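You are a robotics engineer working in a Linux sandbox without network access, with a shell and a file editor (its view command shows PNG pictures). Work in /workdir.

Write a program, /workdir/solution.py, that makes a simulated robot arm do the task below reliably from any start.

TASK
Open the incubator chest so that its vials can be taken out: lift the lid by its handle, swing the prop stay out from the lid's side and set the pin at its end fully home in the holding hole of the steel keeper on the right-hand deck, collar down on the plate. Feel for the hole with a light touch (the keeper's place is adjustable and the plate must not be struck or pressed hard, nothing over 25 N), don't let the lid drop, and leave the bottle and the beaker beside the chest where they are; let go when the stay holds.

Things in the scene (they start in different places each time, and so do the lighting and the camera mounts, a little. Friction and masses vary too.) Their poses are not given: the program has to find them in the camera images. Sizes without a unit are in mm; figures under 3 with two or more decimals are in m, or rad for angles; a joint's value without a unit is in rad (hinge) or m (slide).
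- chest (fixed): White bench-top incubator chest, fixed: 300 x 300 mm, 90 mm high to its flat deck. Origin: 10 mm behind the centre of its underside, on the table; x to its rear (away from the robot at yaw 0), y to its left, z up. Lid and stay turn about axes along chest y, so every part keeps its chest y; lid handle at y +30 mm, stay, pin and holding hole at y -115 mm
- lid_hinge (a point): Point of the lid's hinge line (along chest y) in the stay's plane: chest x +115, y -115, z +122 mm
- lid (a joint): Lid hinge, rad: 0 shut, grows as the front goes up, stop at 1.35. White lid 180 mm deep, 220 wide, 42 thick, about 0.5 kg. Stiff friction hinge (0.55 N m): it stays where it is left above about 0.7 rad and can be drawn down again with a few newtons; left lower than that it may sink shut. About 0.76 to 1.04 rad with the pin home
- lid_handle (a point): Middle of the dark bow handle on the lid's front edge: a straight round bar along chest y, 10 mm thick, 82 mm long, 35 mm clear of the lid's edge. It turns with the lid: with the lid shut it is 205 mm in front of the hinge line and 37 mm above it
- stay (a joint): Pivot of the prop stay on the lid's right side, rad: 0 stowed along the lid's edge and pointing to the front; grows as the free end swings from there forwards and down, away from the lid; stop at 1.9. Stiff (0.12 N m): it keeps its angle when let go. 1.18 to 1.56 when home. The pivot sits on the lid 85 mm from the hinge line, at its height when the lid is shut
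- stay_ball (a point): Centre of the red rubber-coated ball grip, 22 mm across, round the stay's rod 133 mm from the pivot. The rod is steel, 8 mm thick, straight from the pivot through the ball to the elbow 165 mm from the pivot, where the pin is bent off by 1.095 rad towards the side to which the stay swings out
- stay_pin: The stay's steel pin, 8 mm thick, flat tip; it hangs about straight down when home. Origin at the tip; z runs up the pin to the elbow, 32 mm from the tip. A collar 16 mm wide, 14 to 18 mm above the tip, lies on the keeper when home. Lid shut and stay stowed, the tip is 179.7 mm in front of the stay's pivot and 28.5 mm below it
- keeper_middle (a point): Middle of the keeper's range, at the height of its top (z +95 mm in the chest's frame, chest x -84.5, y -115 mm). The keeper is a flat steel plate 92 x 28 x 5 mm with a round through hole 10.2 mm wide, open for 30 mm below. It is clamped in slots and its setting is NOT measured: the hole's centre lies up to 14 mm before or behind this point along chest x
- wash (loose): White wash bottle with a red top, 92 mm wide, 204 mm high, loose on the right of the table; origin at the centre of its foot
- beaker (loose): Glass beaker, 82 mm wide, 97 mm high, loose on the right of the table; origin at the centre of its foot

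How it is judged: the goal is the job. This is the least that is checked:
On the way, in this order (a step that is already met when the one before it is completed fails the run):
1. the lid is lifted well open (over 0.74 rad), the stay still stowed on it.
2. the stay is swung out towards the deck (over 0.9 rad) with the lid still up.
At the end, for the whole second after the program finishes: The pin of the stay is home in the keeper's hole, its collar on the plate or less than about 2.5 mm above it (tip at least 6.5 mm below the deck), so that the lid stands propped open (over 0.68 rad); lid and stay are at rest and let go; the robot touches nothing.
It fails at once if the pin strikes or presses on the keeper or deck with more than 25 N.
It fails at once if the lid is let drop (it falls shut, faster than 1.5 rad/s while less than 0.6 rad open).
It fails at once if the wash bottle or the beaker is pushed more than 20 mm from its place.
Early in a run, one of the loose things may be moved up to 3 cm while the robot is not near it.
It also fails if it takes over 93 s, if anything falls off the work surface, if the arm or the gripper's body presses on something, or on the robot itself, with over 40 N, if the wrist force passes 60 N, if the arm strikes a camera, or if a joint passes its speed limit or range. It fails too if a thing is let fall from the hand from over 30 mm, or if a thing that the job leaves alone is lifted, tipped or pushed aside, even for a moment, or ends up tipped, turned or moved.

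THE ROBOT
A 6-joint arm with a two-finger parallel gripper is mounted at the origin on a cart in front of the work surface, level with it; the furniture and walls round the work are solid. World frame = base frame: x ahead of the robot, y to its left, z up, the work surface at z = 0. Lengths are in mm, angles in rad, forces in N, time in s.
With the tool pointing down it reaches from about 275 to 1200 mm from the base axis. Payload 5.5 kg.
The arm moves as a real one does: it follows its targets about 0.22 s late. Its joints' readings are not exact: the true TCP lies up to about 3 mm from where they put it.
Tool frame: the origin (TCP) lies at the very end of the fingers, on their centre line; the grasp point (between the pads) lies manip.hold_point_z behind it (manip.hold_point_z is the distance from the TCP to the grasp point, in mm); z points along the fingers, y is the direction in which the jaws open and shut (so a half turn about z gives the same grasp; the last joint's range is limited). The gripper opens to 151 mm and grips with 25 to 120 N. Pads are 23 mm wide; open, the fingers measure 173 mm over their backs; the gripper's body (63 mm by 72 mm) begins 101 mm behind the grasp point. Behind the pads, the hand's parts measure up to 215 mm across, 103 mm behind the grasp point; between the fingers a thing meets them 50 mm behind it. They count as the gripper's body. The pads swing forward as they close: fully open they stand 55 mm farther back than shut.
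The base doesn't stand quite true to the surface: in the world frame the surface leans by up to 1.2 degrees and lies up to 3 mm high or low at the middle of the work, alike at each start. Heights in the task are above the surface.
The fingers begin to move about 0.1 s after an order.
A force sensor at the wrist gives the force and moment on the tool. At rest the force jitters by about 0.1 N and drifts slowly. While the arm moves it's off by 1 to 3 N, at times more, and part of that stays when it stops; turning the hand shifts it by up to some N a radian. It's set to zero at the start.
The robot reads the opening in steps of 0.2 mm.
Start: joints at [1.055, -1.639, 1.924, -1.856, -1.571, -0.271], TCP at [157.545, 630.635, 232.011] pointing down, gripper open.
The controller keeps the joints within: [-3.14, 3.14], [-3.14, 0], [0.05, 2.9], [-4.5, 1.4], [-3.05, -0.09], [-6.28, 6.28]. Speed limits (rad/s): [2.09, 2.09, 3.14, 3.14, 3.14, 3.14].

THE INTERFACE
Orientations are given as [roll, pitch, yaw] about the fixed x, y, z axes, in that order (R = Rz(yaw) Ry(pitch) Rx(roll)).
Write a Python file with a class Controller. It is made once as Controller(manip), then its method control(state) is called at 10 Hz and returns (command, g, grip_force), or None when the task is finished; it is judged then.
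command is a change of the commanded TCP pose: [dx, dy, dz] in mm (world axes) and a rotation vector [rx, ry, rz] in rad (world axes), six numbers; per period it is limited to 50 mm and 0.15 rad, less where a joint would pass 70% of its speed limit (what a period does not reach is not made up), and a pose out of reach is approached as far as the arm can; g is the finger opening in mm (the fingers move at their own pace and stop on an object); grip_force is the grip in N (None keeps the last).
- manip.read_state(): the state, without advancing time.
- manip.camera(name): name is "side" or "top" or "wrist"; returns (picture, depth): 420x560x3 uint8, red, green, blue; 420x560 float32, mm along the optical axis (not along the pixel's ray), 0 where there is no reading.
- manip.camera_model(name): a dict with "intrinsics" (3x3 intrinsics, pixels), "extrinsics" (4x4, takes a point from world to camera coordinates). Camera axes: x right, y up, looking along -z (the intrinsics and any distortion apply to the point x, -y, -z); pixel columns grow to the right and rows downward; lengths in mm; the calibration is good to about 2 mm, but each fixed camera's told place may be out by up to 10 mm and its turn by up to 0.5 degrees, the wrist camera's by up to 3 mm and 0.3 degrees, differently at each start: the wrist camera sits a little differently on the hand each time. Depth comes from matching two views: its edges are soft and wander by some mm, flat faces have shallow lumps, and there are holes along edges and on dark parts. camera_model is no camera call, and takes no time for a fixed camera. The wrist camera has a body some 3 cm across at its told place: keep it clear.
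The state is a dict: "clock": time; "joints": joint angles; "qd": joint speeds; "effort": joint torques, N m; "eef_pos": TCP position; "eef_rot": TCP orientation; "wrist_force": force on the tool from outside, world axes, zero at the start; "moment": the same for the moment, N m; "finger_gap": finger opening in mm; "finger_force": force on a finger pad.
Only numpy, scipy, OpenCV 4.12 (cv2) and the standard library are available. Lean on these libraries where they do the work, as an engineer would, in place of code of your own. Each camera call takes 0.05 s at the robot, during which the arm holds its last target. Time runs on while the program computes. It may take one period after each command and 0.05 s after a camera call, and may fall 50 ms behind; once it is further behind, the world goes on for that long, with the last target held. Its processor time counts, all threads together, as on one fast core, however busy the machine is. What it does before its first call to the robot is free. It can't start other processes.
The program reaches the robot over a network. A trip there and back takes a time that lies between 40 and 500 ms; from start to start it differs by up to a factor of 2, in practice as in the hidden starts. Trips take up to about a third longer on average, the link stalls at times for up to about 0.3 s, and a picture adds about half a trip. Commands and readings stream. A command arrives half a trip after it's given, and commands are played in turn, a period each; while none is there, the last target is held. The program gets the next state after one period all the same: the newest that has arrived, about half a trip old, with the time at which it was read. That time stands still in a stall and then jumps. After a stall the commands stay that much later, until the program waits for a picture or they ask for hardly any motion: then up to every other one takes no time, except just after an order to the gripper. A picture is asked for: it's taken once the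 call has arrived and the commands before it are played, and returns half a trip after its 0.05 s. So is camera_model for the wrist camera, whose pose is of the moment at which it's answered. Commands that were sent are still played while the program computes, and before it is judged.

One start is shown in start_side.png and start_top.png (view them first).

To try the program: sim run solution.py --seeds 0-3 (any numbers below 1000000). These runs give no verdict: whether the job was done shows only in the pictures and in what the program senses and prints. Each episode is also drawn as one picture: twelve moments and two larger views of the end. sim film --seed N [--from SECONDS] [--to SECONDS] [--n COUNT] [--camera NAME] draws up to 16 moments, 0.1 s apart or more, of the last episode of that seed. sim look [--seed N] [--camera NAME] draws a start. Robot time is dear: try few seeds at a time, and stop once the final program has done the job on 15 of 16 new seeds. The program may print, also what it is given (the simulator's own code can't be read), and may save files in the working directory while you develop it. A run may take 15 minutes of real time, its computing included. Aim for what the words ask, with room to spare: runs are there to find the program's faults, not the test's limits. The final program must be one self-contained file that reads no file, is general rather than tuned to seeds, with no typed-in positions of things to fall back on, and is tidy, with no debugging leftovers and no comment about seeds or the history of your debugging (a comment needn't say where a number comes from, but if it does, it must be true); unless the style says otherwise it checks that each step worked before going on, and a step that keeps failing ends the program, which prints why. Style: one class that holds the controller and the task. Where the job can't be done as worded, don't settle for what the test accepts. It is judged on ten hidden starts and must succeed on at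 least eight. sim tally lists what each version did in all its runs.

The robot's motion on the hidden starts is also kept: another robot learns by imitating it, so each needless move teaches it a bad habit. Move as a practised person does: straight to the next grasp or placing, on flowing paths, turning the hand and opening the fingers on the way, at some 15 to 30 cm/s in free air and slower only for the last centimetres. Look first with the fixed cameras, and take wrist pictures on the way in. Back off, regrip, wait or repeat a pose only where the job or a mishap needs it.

View /workdir/start_side.png

View /workdir/start_top.png

```bash
cd /workdir; ls -la; sim --help; sim run --help; sim film --help; sim look --help; nproc; python3 -c "import numpy, scipy, cv2; print(numpy.__version__, scipy.__version__, cv2.__version__)"; pip list 2>/dev/null
```

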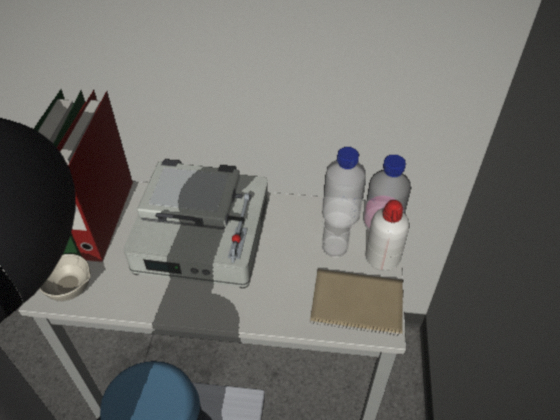

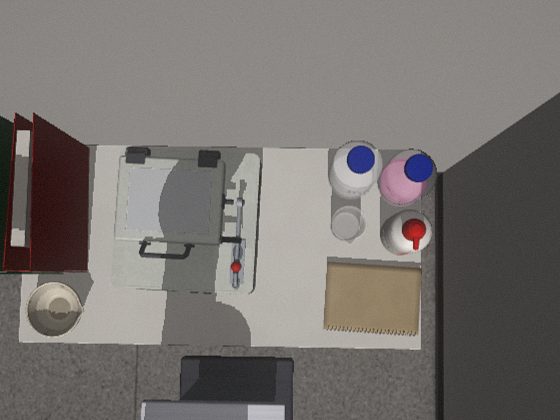

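```text
total 700
drwxr-xr-x  3 agent agent   4096 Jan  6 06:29 .
drwxr-xr-x 23 root  root    4096 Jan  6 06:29 ..
drwxr-xr-x  2 agent agent   4096 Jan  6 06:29 pics
-rw-r--r--  1 agent agent 328118 Jan  1  1970 start_side.png
-rw-r--r--  1 agent agent 370291 Jan  1  1970 start_top.png
usage: sim [-h] {run,look,film,tally} ...

positional arguments:
  {run,look,film,tally}

options:
  -h, --help            show this help message and exit
usage: sim run [-h] [--seeds SEEDS] [--film] program

positional arguments:
  program

options:
  -h, --help     show this help message and exit
  --seeds SEEDS
  --film
usage: sim film [-h] [--seed SEED] [--from START] [--to STOP] [--n N]
                [--camera CAMERA]

options:
  -h, --help       show this help message and exit
  --seed SEED
  --from START
  --to STOP
  --n N
  --camera CAMERA
usage: sim look [-h] [--seed SEED] [--camera CAMERA]

options:
  -h, --help       show this help message and exit
  --seed SEED
  --camera CAMERA
4
2.3.5 1.16.1 4.12.0
```

```bash
cd /workdir; mkdir -p data; for s in 1 2 3; do sim look --seed $s; done; sim look --seed 1 --camera wrist; ls pics
cat > probe.py <<'E'
import numpy as np, pickle, time, os
class Controller:
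    def __init__(s, manip):
        s.m=manip
        print([a for a in dir(manip) if not a.startswith('_')], manip.hold_point_z)
    def control(s, st):
        d={'st':st}
        for c in ('top','side','wrist'):
            d[c]=s.m.camera(c)+(s.m.camera_model(c),)
            print(c, d[c][2], s.m.read_state()['clock'])
        print(st)
        n=len(os.listdir('/workdir/data'))
        pickle.dump(d,open('/workdir/data/p%d.pkl'%n,'wb'))
        return None
E
sim run probe.py --seeds 0-5; ls data pics
```

```text
picture: /workdir/pics/look_1.png
picture: /workdir/pics/look_2.png
picture: /workdir/pics/look_3.png
picture: /workdir/pics/look_4.png
look_1.png
look_2.png
look_3.png
look_4.png
seed 0: ran (1.7 s)
  peaks (forces smoothed over 0.04 s; joint_speed as a share of its limit): {'wrist_N': 0.03, 'joint_speed': 0.0}
  printed:
    ['Unreachable', 'camera', 'camera_model', 'hold_point_z', 'read_state'] 18.0
    top {'intrinsics': array([[643.92752943,   0.        , 284.30614226],
           [  0.        , 643.92752943, 224.0049772 ],
           [  0.        ,   0.        ,   1.        ]]), 'extrinsics': array([[-1.71585179e-04, -9.99996644e-01, -2.58491401e-03,
            -1.34989082e+02],
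           [ 9.96886506e-01, -3.74869894e-04,  7.88489234e-02,
            -5.67666867e+02],
           [-7.88496278e-02, -2.56333659e-03,  9.96883226e-01,
            -1.38831901e+03],
           [ 0.00000000e+00,  0.00000000e+00,  0.00000000e+00,
             1.00000000e+00]])} 0.0917
    side {'intrinsics': array([[546.62230225,   0.        , 285.15595088],
           [  0.        , 546.62230225, 203.0311842 ],
           [  0.        ,   0.        ,   1.        ]]), 'extrinsics': array([[ 8.19309851e-02, -9.96407796e-01, -2.14200301e-02,
            -2.04370471e+02],
           [ 7.40738792e-01,  4.65011857e-02,  6.70181828e-01,
            -4.63424464e+02],
           [-6.66778341e-01, -7.07753045e-02,  7.41887795e-01,
            -1.05513976e+03],
           [ 0.00000000e+00,  0.00000000e+00,  0.00000000e+00,
             1.00000000e+00]])} 0.2167
    wrist {'intrinsics': array([[348.29577504,   0.        , 286.81759586],
           [  0.        , 348.29577504, 210.64342938],
           [  0.        ,   0.        ,   1.        ]]), 'extrinsics': array([[ 9.70132432e-01, -2.42575880e-01,  8.79434828e-05,
            -1.68832916e+00],
           [ 2.27489862e-01,  9.09673024e-01, -3.47481441e-01,
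            -5.39255752e+02],
           [ 8.42106166e-02,  3.37123022e-01,  9.37686856e-01,
            -6.86655380e+02],
           [ 0.00000000e+00,  0.00000000e+00,  0.00000000e+00,
             1.00000000e+00]])} 0.3833
    {'clock': 0.0, 'joints': array([ 1.05499281, -1.63870378,  1.92421359, -1.85629734, -1.57080085,
           -0.2710188 ]), 'qd': array([ 4.50757685e-04, -2.70420351e-04, -8.50541128e-04, -5.37951190e-04,
           -1.03506483e-03,  9.32511692e-05]), 'effort': array([-2.34107754e-01, -4.00485719e+01, -4.72121197e+01, -4.54172854e+00,
           -3.37340729e-02,  3.01206765e-03]), 'eef_pos': array([157.54513506, 630.62601246, 232.00384632]), 'eef_rot': array([3.14159065e+00, 9.68057852e-06, 1.32601161e+00]), 'wrist_force': array([0., 0., 0.]), 'moment': array([-6.73817462e-05, -9.48082696e-04,  5.73505083e-04]), 'finger_force': 0.0, 'finger_gap': 150.72}
seed 1: ran (1.78 s)
  peaks (forces smoothed over 0.04 s; joint_speed as a share of its limit): {'wrist_N': 0.03, 'joint_speed': 0.0}
  printed:
    ['Unreachable', 'camera', 'camera_model', 'hold_point_z', 'read_state'] 18.0
    top {'intrinsics': array([[643.92752943,   0.        , 284.30614226],
           [  0.        , 643.92752943, 224.0049772 ],
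           [  0.        ,   0.        ,   1.        ]]), 'extrinsics': array([[-1.91364333e-02, -9.99816317e-01, -1.06274697e-03,
            -1.37739365e+02],
           [ 9.98322362e-01, -1.91659143e-02,  5.46363422e-02,
            -5.30897248e+02],
           [-5.46466749e-02, -1.54193488e-05,  9.98505754e-01,
            -1.39395821e+03],
           [ 0.00000000e+00,  0.00000000e+00,  0.00000000e+00,
             1.00000000e+00]])} 0.1167
    side {'intrinsics': array([[546.62230225,   0.        , 285.15595088],
           [  0.        , 546.62230225, 203.0311842 ],
           [  0.        ,   0.        ,   1.        ]]), 'extrinsics': array([[ 7.53839017e-02, -9.97112284e-01, -9.18477016e-03,
            -2.16781333e+02],
           [ 7.58227450e-01,  5.13366016e-02,  6.49965912e-01,
            -4.63245589e+02],
           [-6.47617481e-01, -5.59611113e-02,  7.59907858e-01,
            -1.07052287e+03],
           [ 0.00000000e+00,  0.00000000e+00,  0.00000000e+00,
             1.00000000e+00]])} 0.2583
    wrist {'intrinsics': array([[348.29577504,   0.        , 286.81759586],
           [  0.        , 348.29577504, 210.64342938],
           [  0.        ,   0.        ,   1.        ]]), 'extrinsics': array([[ 9.70132419e-01, -2.42575930e-01,  8.78513627e-05,
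            -1.69174090e+00],
           [ 2.27489887e-01,  9.09673057e-01, -3.47481337e-01,
            -5.39254966e+02],
           [ 8.42106925e-02,  3.37122896e-01,  9.37686895e-01,
            -6.86657239e+02],
           [ 0.00000000e+00,  0.00000000e+00,  0.00000000e+00,
             1.00000000e+00]])} 0.4583
    {'clock': 0.0, 'joints': array([ 1.05500153, -1.63869578,  1.92420142, -1.85630603, -1.57079839,
           -0.27099572]), 'qd': array([-0.00020708,  0.00019331, -0.00071024, -0.00018163,  0.00079549,
            0.00092329]), 'effort': array([-2.32559602e-01, -4.00579335e+01, -4.72085862e+01, -4.54066832e+00,
           -2.58450353e-02,  6.80461646e-03]), 'eef_pos': array([157.54405352, 630.63718253, 232.00800767]), 'eef_rot': array([ 3.14158958e+00, -3.36770533e-06,  1.32599725e+00]), 'wrist_force': array([0., 0., 0.]), 'moment': array([0.01098882, 0.00732546, 0.00414071]), 'finger_force': 0.0, 'finger_gap': 150.72}
seed 2: ran (1.77 s)
  peaks (forces smoothed over 0.04 s; joint_speed as a share of its limit): {'wrist_N': 0.03, 'joint_speed': 0.0}
  printed:
    ['Unreachable', 'camera', 'camera_model', 'hold_point_z', 'read_state'] 18.0
    top {'intrinsics': array([[643.92752943,   0.        , 284.30614226],
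           [  0.        , 643.92752943, 224.0049772 ],
           [  0.        ,   0.        ,   1.        ]]), 'extrinsics': array([[-3.00437703e-02, -9.99497152e-01, -1.01397662e-02,
            -1.29402004e+02],
           [ 9.96502021e-01, -3.07420848e-02,  7.77087300e-02,
            -5.57447796e+02],
           [-7.79813718e-02, -7.76963424e-03,  9.96924540e-01,
            -1.41644028e+03],
           [ 0.00000000e+00,  0.00000000e+00,  0.00000000e+00,
             1.00000000e+00]])} 0.1167
    side {'intrinsics': array([[546.62230225,   0.        , 285.15595088],
           [  0.        , 546.62230225, 203.0311842 ],
           [  0.        ,   0.        ,   1.        ]]), 'extrinsics': array([[ 1.11956509e-01, -9.93436257e-01, -2.34551265e-02,
            -1.91409541e+02],
           [ 7.34930565e-01,  6.68909685e-02,  6.74835286e-01,
            -4.96068946e+02],
           [-6.68836904e-01, -9.27900920e-02,  7.37595549e-01,
            -1.05488335e+03],
           [ 0.00000000e+00,  0.00000000e+00,  0.00000000e+00,
             1.00000000e+00]])} 0.25
    wrist {'intrinsics': array([[348.29577504,   0.        , 286.81759586],
           [  0.        , 348.29577504, 210.64342938],
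           [  0.        ,   0.        ,   1.        ]]), 'extrinsics': array([[ 9.70132443e-01, -2.42575835e-01,  8.79812083e-05,
            -1.69941412e+00],
           [ 2.27489827e-01,  9.09673012e-01, -3.47481496e-01,
            -5.39252663e+02],
           [ 8.42105798e-02,  3.37123088e-01,  9.37686836e-01,
            -6.86660953e+02],
           [ 0.00000000e+00,  0.00000000e+00,  0.00000000e+00,
             1.00000000e+00]])} 0.45
    {'clock': 0.0, 'joints': array([ 1.05501328, -1.63869549,  1.92420703, -1.85629816, -1.57080788,
           -0.27098872]), 'qd': array([-0.00032571, -0.00040063,  0.00070704,  0.00020119,  0.00033455,
           -0.00060624]), 'effort': array([-2.34082107e-01, -4.00642265e+01, -4.72123986e+01, -4.54187086e+00,
           -3.30862771e-02, -4.98617659e-03]), 'eef_pos': array([157.53685192, 630.63170005, 232.00312783]), 'eef_rot': array([3.14158412e+00, 1.24530942e-05, 1.32600200e+00]), 'wrist_force': array([0., 0., 0.]), 'moment': array([-0.00016869,  0.00159644,  0.00120386]), 'finger_force': 0.0, 'finger_gap': 150.72}
seed 3: ran (1.79 s)
  peaks (forces smoothed over 0.04 s; joint_speed as a share of its limit): {'wrist_N': 0.03, 'joint_speed': 0.0}
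  printed:
    ['Unreachable', 'camera', 'camera_model', 'hold_point_z', 'read_state'] 18.0
    top {'intrinsics': array([[643.92752943,   0.        , 284.30614226],
           [  0.        , 643.92752943, 224.0049772 ],
           [  0.        ,   0.        ,   1.        ]]), 'extrinsics': array([[-1.23603608e-02, -9.99910945e-01, -5.03231653e-03,
            -1.44696487e+02],
           [ 9.97983954e-01, -1.26495450e-02,  6.21933756e-02,
            -5.47042853e+02],
           [-6.22514934e-02, -4.25343858e-03,  9.98051431e-01,
            -1.41755110e+03],
           [ 0.00000000e+00,  0.00000000e+00,  0.00000000e+00,
             1.00000000e+00]])} 0.1083
    side {'intrinsics': array([[546.62230225,   0.        , 285.15595088],
           [  0.        , 546.62230225, 203.0311842 ],
           [  0.        ,   0.        ,   1.        ]]), 'extrinsics': array([[ 1.45864166e-01, -9.89056511e-01,  2.21554247e-02,
            -2.27055158e+02],
           [ 7.31106410e-01,  1.22855443e-01,  6.71110988e-01,
            -4.59341483e+02],
           [-6.66488607e-01, -8.16930717e-02,  7.41025762e-01,
            -1.06956737e+03],
           [ 0.00000000e+00,  0.00000000e+00,  0.00000000e+00,
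             1.00000000e+00]])} 0.25
    wrist {'intrinsics': array([[348.29577504,   0.        , 286.81759586],
           [  0.        , 348.29577504, 210.64342938],
           [  0.        ,   0.        ,   1.        ]]), 'extrinsics': array([[ 9.70132488e-01, -2.42575655e-01,  8.79005242e-05,
            -1.69180907e+00],
           [ 2.27489638e-01,  9.09673085e-01, -3.47481428e-01,
            -5.39254058e+02],
           [ 8.42105744e-02,  3.37123019e-01,  9.37686861e-01,
            -6.86655982e+02],
           [ 0.00000000e+00,  0.00000000e+00,  0.00000000e+00,
             1.00000000e+00]])} 0.4583
    {'clock': 0.0, 'joints': array([ 1.05500482, -1.63869706,  1.92419832, -1.85629915, -1.57078664,
           -0.27100032]), 'qd': array([-0.00048237,  0.00050092,  0.00020621,  0.00039056, -0.00042979,
           -0.00038284]), 'effort': array([-2.40057343e-01, -4.00747994e+01, -4.72140070e+01, -4.53386143e+00,
           -2.97173856e-02, -8.67396093e-04]), 'eef_pos': array([157.53736925, 630.63907938, 232.01005088]), 'eef_rot': array([-3.14158374e+00, -4.09726992e-06,  1.32600513e+00]), 'wrist_force': array([0., 0., 0.]), 'moment': array([-0.00865089,  0.00135497,  0.00659479]), 'finger_force': 0.0, 'finger_gap': 150.72}
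seed 4: ran (1.77 s)
  peaks (forces smoothed over 0.04 s; joint_speed as a share of its limit): {'wrist_N': 0.03, 'joint_speed': 0.0}
  printed:
    ['Unreachable', 'camera', 'camera_model', 'hold_point_z', 'read_state'] 18.0
    top {'intrinsics': array([[643.92752943,   0.        , 284.30614226],
           [  0.        , 643.92752943, 224.0049772 ],
           [  0.        ,   0.        ,   1.        ]]), 'extrinsics': array([[-3.54833352e-02, -9.99369184e-01,  1.47185588e-03,
            -1.36137372e+02],
           [ 9.96085825e-01, -3.52473739e-02,  8.10595533e-02,
            -5.72441332e+02],
           [-8.09565406e-02,  4.34235808e-03,  9.96708173e-01,
            -1.37347824e+03],
           [ 0.00000000e+00,  0.00000000e+00,  0.00000000e+00,
             1.00000000e+00]])} 0.1083
    side {'intrinsics': array([[546.62230225,   0.        , 285.15595088],
           [  0.        , 546.62230225, 203.0311842 ],
           [  0.        ,   0.        ,   1.        ]]), 'extrinsics': array([[ 1.03570177e-01, -9.94590133e-01,  7.98034492e-03,
            -2.25021240e+02],
           [ 7.37120803e-01,  8.21409216e-02,  6.70750170e-01,
            -4.77727226e+02],
           [-6.67777013e-01, -6.35872358e-02,  7.41640428e-01,
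            -1.06669447e+03],
           [ 0.00000000e+00,  0.00000000e+00,  0.00000000e+00,
             1.00000000e+00]])} 0.25
    wrist {'intrinsics': array([[348.29577504,   0.        , 286.81759586],
           [  0.        , 348.29577504, 210.64342938],
           [  0.        ,   0.        ,   1.        ]]), 'extrinsics': array([[ 9.70132447e-01, -2.42575819e-01,  8.79847877e-05,
            -1.69086070e+00],
           [ 2.27489819e-01,  9.09673037e-01, -3.47481434e-01,
            -5.39255679e+02],
           [ 8.42105560e-02,  3.37123029e-01,  9.37686859e-01,
            -6.86657458e+02],
           [ 0.00000000e+00,  0.00000000e+00,  0.00000000e+00,
             1.00000000e+00]])} 0.4417
    {'clock': 0.0, 'joints': array([ 1.05500359, -1.63869542,  1.92420457, -1.85629215, -1.57079656,
           -0.27100091]), 'qd': array([-0.00012891,  0.00025088, -0.00016848, -0.00056666, -0.00068093,
            0.00031954]), 'effort': array([-2.35327150e-01, -4.00697658e+01, -4.72140390e+01, -4.53903974e+00,
           -3.94709145e-02, -3.75030707e-03]), 'eef_pos': array([157.53852642, 630.63152081, 232.00400986]), 'eef_rot': array([-3.14158932e+00,  1.29025561e-05,  1.32600450e+00]), 'wrist_force': array([0., 0., 0.]), 'moment': array([ 0.0015346 , -0.00287021,  0.01343119]), 'finger_force': 0.0, 'finger_gap': 150.72}
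seed 5: ran (1.68 s)
  peaks (forces smoothed over 0.04 s; joint_speed as a share of its limit): {'wrist_N': 0.03, 'joint_speed': 0.0}
  printed:
    ['Unreachable', 'camera', 'camera_model', 'hold_point_z', 'read_state'] 18.0
    top {'intrinsics': array([[643.92752943,   0.        , 284.30614226],
           [  0.        , 643.92752943, 224.0049772 ],
           [  0.        ,   0.        ,   1.        ]]), 'extrinsics': array([[-2.25319030e-02, -9.99744659e-01, -1.71175279e-03,
            -1.38723013e+02],
           [ 9.95884678e-01, -2.25951830e-02,  8.77676756e-02,
            -5.58651672e+02],
           [-8.77839423e-02,  2.72864380e-04,  9.96139501e-01,
            -1.40349531e+03],
           [ 0.00000000e+00,  0.00000000e+00,  0.00000000e+00,
             1.00000000e+00]])} 0.1
    side {'intrinsics': array([[546.62230225,   0.        , 285.15595088],
           [  0.        , 546.62230225, 203.0311842 ],
           [  0.        ,   0.        ,   1.        ]]), 'extrinsics': array([[ 1.25122261e-01, -9.91889919e-01, -2.23340246e-02,
            -1.96442896e+02],
           [ 7.47031110e-01,  7.93727318e-02,  6.60033703e-01,
            -4.68763323e+02],
           [-6.52908064e-01, -9.92691204e-02,  7.50903923e-01,
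            -1.05952355e+03],
           [ 0.00000000e+00,  0.00000000e+00,  0.00000000e+00,
             1.00000000e+00]])} 0.2167
    wrist {'intrinsics': array([[348.29577504,   0.        , 286.81759586],
           [  0.        , 348.29577504, 210.64342938],
           [  0.        ,   0.        ,   1.        ]]), 'extrinsics': array([[ 9.70132463e-01, -2.42575755e-01,  8.78729065e-05,
            -1.69725916e+00],
           [ 2.27489718e-01,  9.09673047e-01, -3.47481474e-01,
            -5.39253012e+02],
           [ 8.42106453e-02,  3.37123048e-01,  9.37686844e-01,
            -6.86659436e+02],
           [ 0.00000000e+00,  0.00000000e+00,  0.00000000e+00,
             1.00000000e+00]])} 0.3667
    {'clock': 0.0, 'joints': array([ 1.05500547, -1.63870467,  1.9242023 , -1.85631245, -1.57079491,
           -0.27101188]), 'qd': array([ 2.33550914e-04,  1.02958541e-03, -3.61674909e-04, -9.91091350e-04,
            5.13242360e-05,  7.82940919e-05]), 'effort': array([-2.34620984e-01, -4.00828503e+01, -4.72211897e+01, -4.53574924e+00,
           -4.13870275e-02,  3.48012242e-03]), 'eef_pos': array([157.54116034, 630.63990067, 232.01375629]), 'eef_rot': array([ 3.14158907e+00, -1.82040904e-05,  1.32601735e+00]), 'wrist_force': array([0., 0., 0.]), 'moment': array([-0.01292605, -0.00454623, -0.00110277]), 'finger_force': 0.0, 'finger_gap': 150.72}
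6 run
data:
p0.pkl
p1.pkl
p2.pkl
p3.pkl
p4.pkl
p5.pkl

pics:
look_1.png
look_2.png
look_3.png
look_4.png
```

```bash
cd /workdir; cat > v.py <<'E'
import pickle, numpy as np, cv2
ims=[]
for i in range(6):
    d=pickle.load(open(f'data/p{i}.pkl','rb'))
    ims.append(np.vstack([d['top'][0],d['side'][0]]))
cv2.imwrite('a.png',np.hstack(ims[:3])[...,::-1]);cv2.imwrite('b.png',np.hstack(ims[3:])[...,::-1])
E
python3 v.py
```

View /workdir/a.png

View /workdir/b.png

View /workdir/pics/look_1.png

View /workdir/pics/look_4.png

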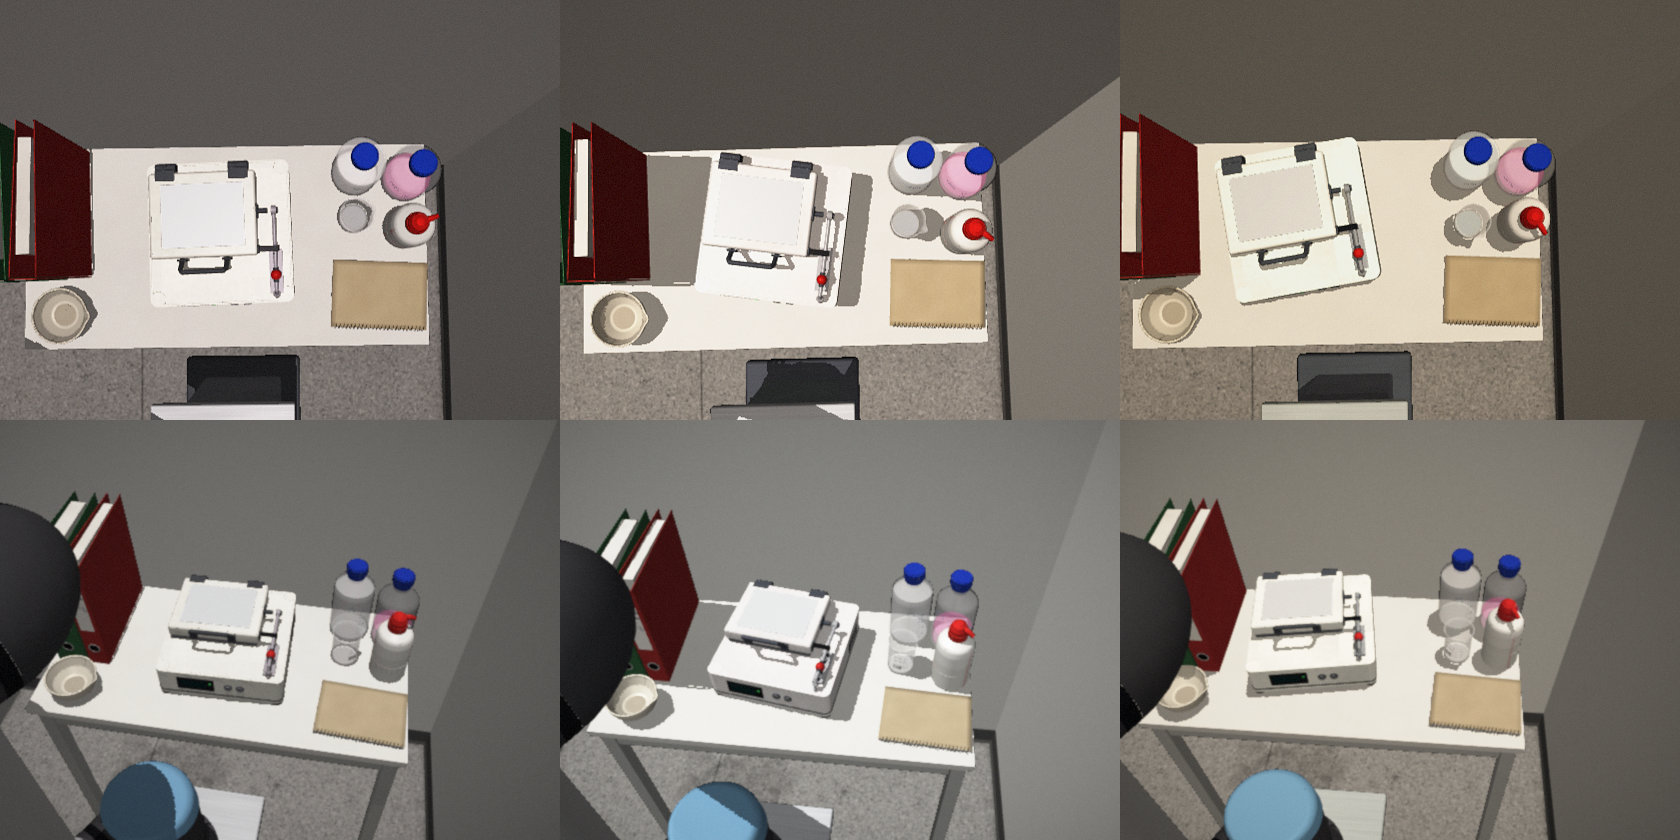

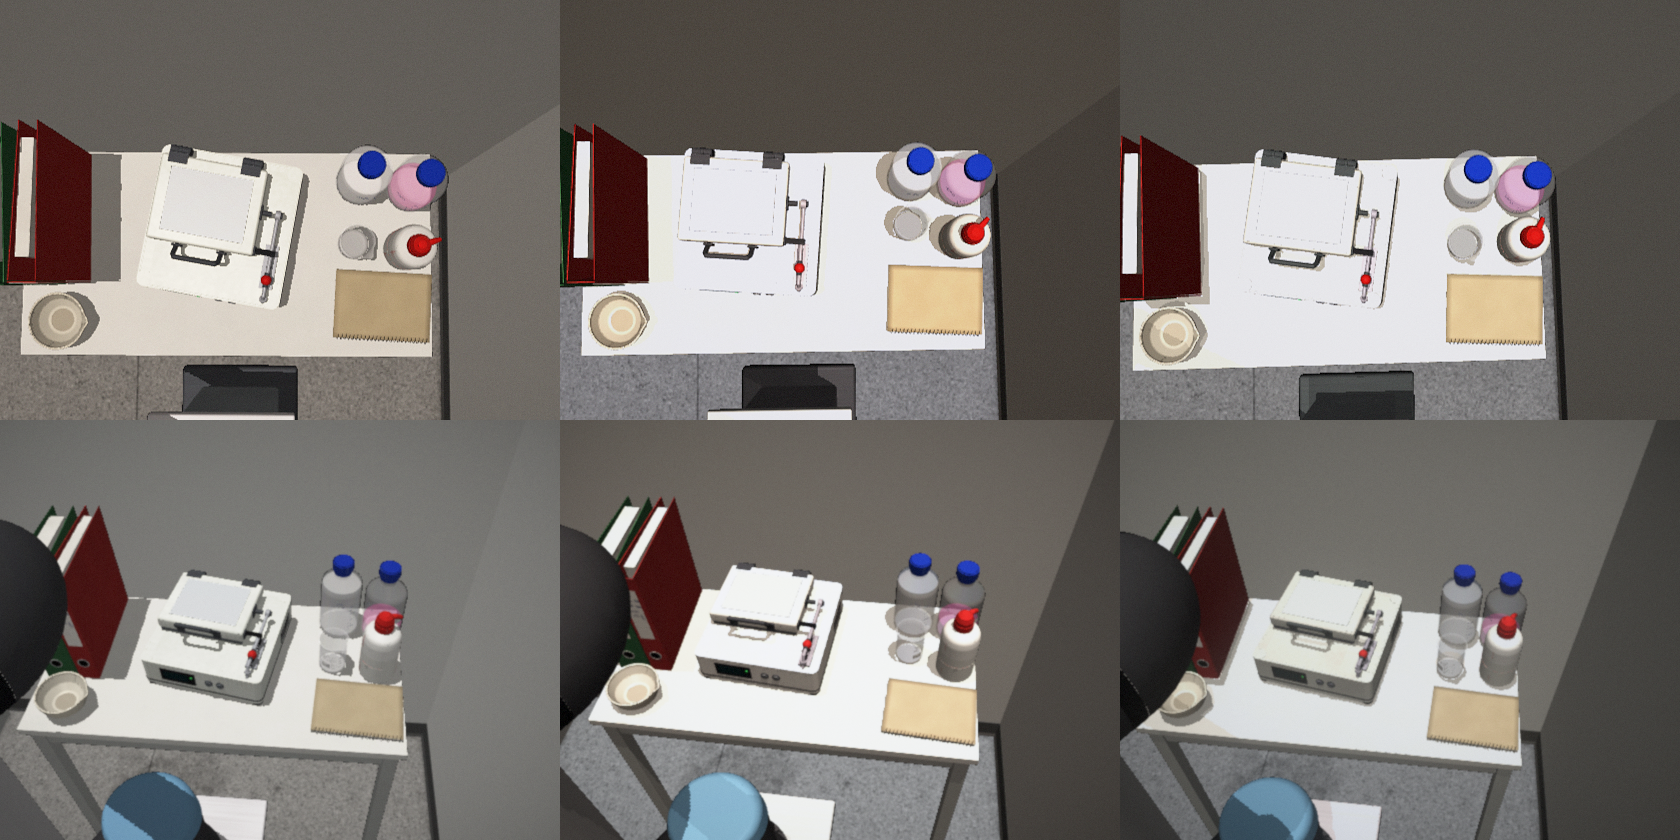

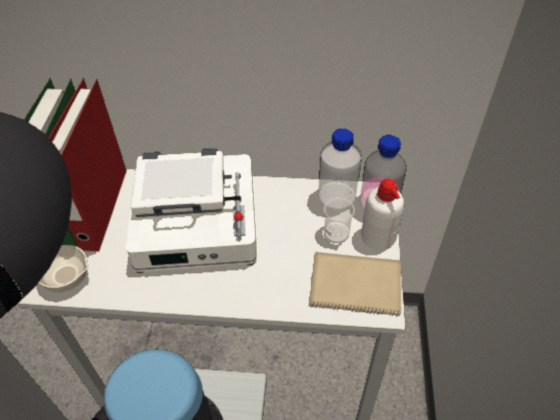

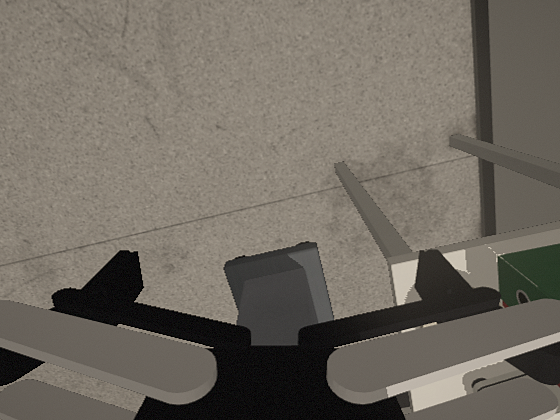

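```bash
cd /workdir; cat > u.py <<'E'
import pickle, numpy as np, cv2
from scipy.spatial.transform import Rotation as R
np.set_printoptions(precision=3,suppress=True,linewidth=150)
def cloud(dep,m):
    K=m['intrinsics'];T=np.linalg.inv(m['extrinsics'])
    v,u=np.indices(dep.shape)
    p=np.stack([(u-K[0,2])/K[0,0]*dep,-(v-K[1,2])/K[1,1]*dep,-dep],-1)
    P=p@T[:3,:3].T+T[:3,3];P[dep==0]=np.nan
    return P
E
cat > v.py <<'E'
from u import *
d=pickle.load(open('data/p0.pkl','rb'))
print(d['wrist'][2].keys())
T=np.linalg.inv(d['wrist'][2]['extrinsics']);Rt=R.from_euler('xyz',d['st']['eef_rot']).as_matrix()
print(Rt.T@T[:3,:3],Rt.T@(T[:3,3]-d['st']['eef_pos']))
for c in('top','side'): print(np.linalg.inv(d[c][2]['extrinsics'])[:3,3])
rows=[]
for i in (0,3):
  d=pickle.load(open(f'data/p{i}.pkl','rb'))
  o=[]
  for c in('top','side'):
    P=cloud(d[c][1],d[c][2])
    h=cv2.applyColorMap(np.clip(np.nan_to_num(P[...,2],nan=-20)+20,0,255).astype(np.uint8),cv2.COLORMAP_TURBO)
    o.append(cv2.resize(h,None,fx=1.6,fy=1.6,interpolation=0))
    if c=='top':
        for (u,v) in [(30,340),(420,340),(100,152),(425,152),(276,274),(200,271),(300,100),(500,250),(60,200),(20,200),(220,415)]: print(u,v,P[v,u])
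  rows.append(np.hstack(o))
cv2.imwrite('a.png',np.vstack(rows))
d=pickle.load(open(f'data/p3.pkl','rb'))
cv2.imwrite('b.png',np.hstack([cv2.resize(d['top'][0][130:320,120:320],None,fx=4,fy=4,interpolation=2),cv2.resize(d['side'][0][120:310,120:320],None,fx=4,fy=4,interpolation=2)])[...,::-1])
E
python3 v.py
```

View /workdir/a.png

View /workdir/b.png

```text
dict_keys(['intrinsics', 'extrinsics'])
[[-0.     0.938  0.347]
 [ 1.     0.    -0.   ]
 [-0.     0.347 -0.938]] [  94.234    1.817 -224.477]
[ 455.907 -157.633 1448.083]
[-343.908 -255.514 1105.877]
30 340 [294.015 419.314   0.397]
420 340 [ 284.286 -449.334    4.682]
100 152 [715.781 265.812  -1.791]
425 152 [ 668.478 -425.46   215.738]
276 274 [ 436.199 -133.924  136.931]
200 271 [444.314  18.346 152.477]
300 100 [ 782.816 -186.643  179.495]
500 250 [ 483.547 -669.666 -106.208]
60 200 [586.347 284.989 198.529]
20 200 [576.047 318.432 306.015]
220 415 [127.202  -5.156  11.843]
30 340 [314.777 420.621   7.201]
420 340 [ 314.956 -430.89     8.257]
100 152 [nan nan nan]
425 152 [ 771.18  -496.022 -207.   ]
276 274 [ 458.349 -118.057   87.993]
200 271 [464.58   39.6    89.448]
300 100 [ 785.767 -165.37   234.438]
500 250 [ 516.537 -657.225 -132.877]
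60 200 [599.273 293.124 206.137]
20 200 [587.057 326.071 310.933]
220 415 [149.855   6.217 -13.754]
```

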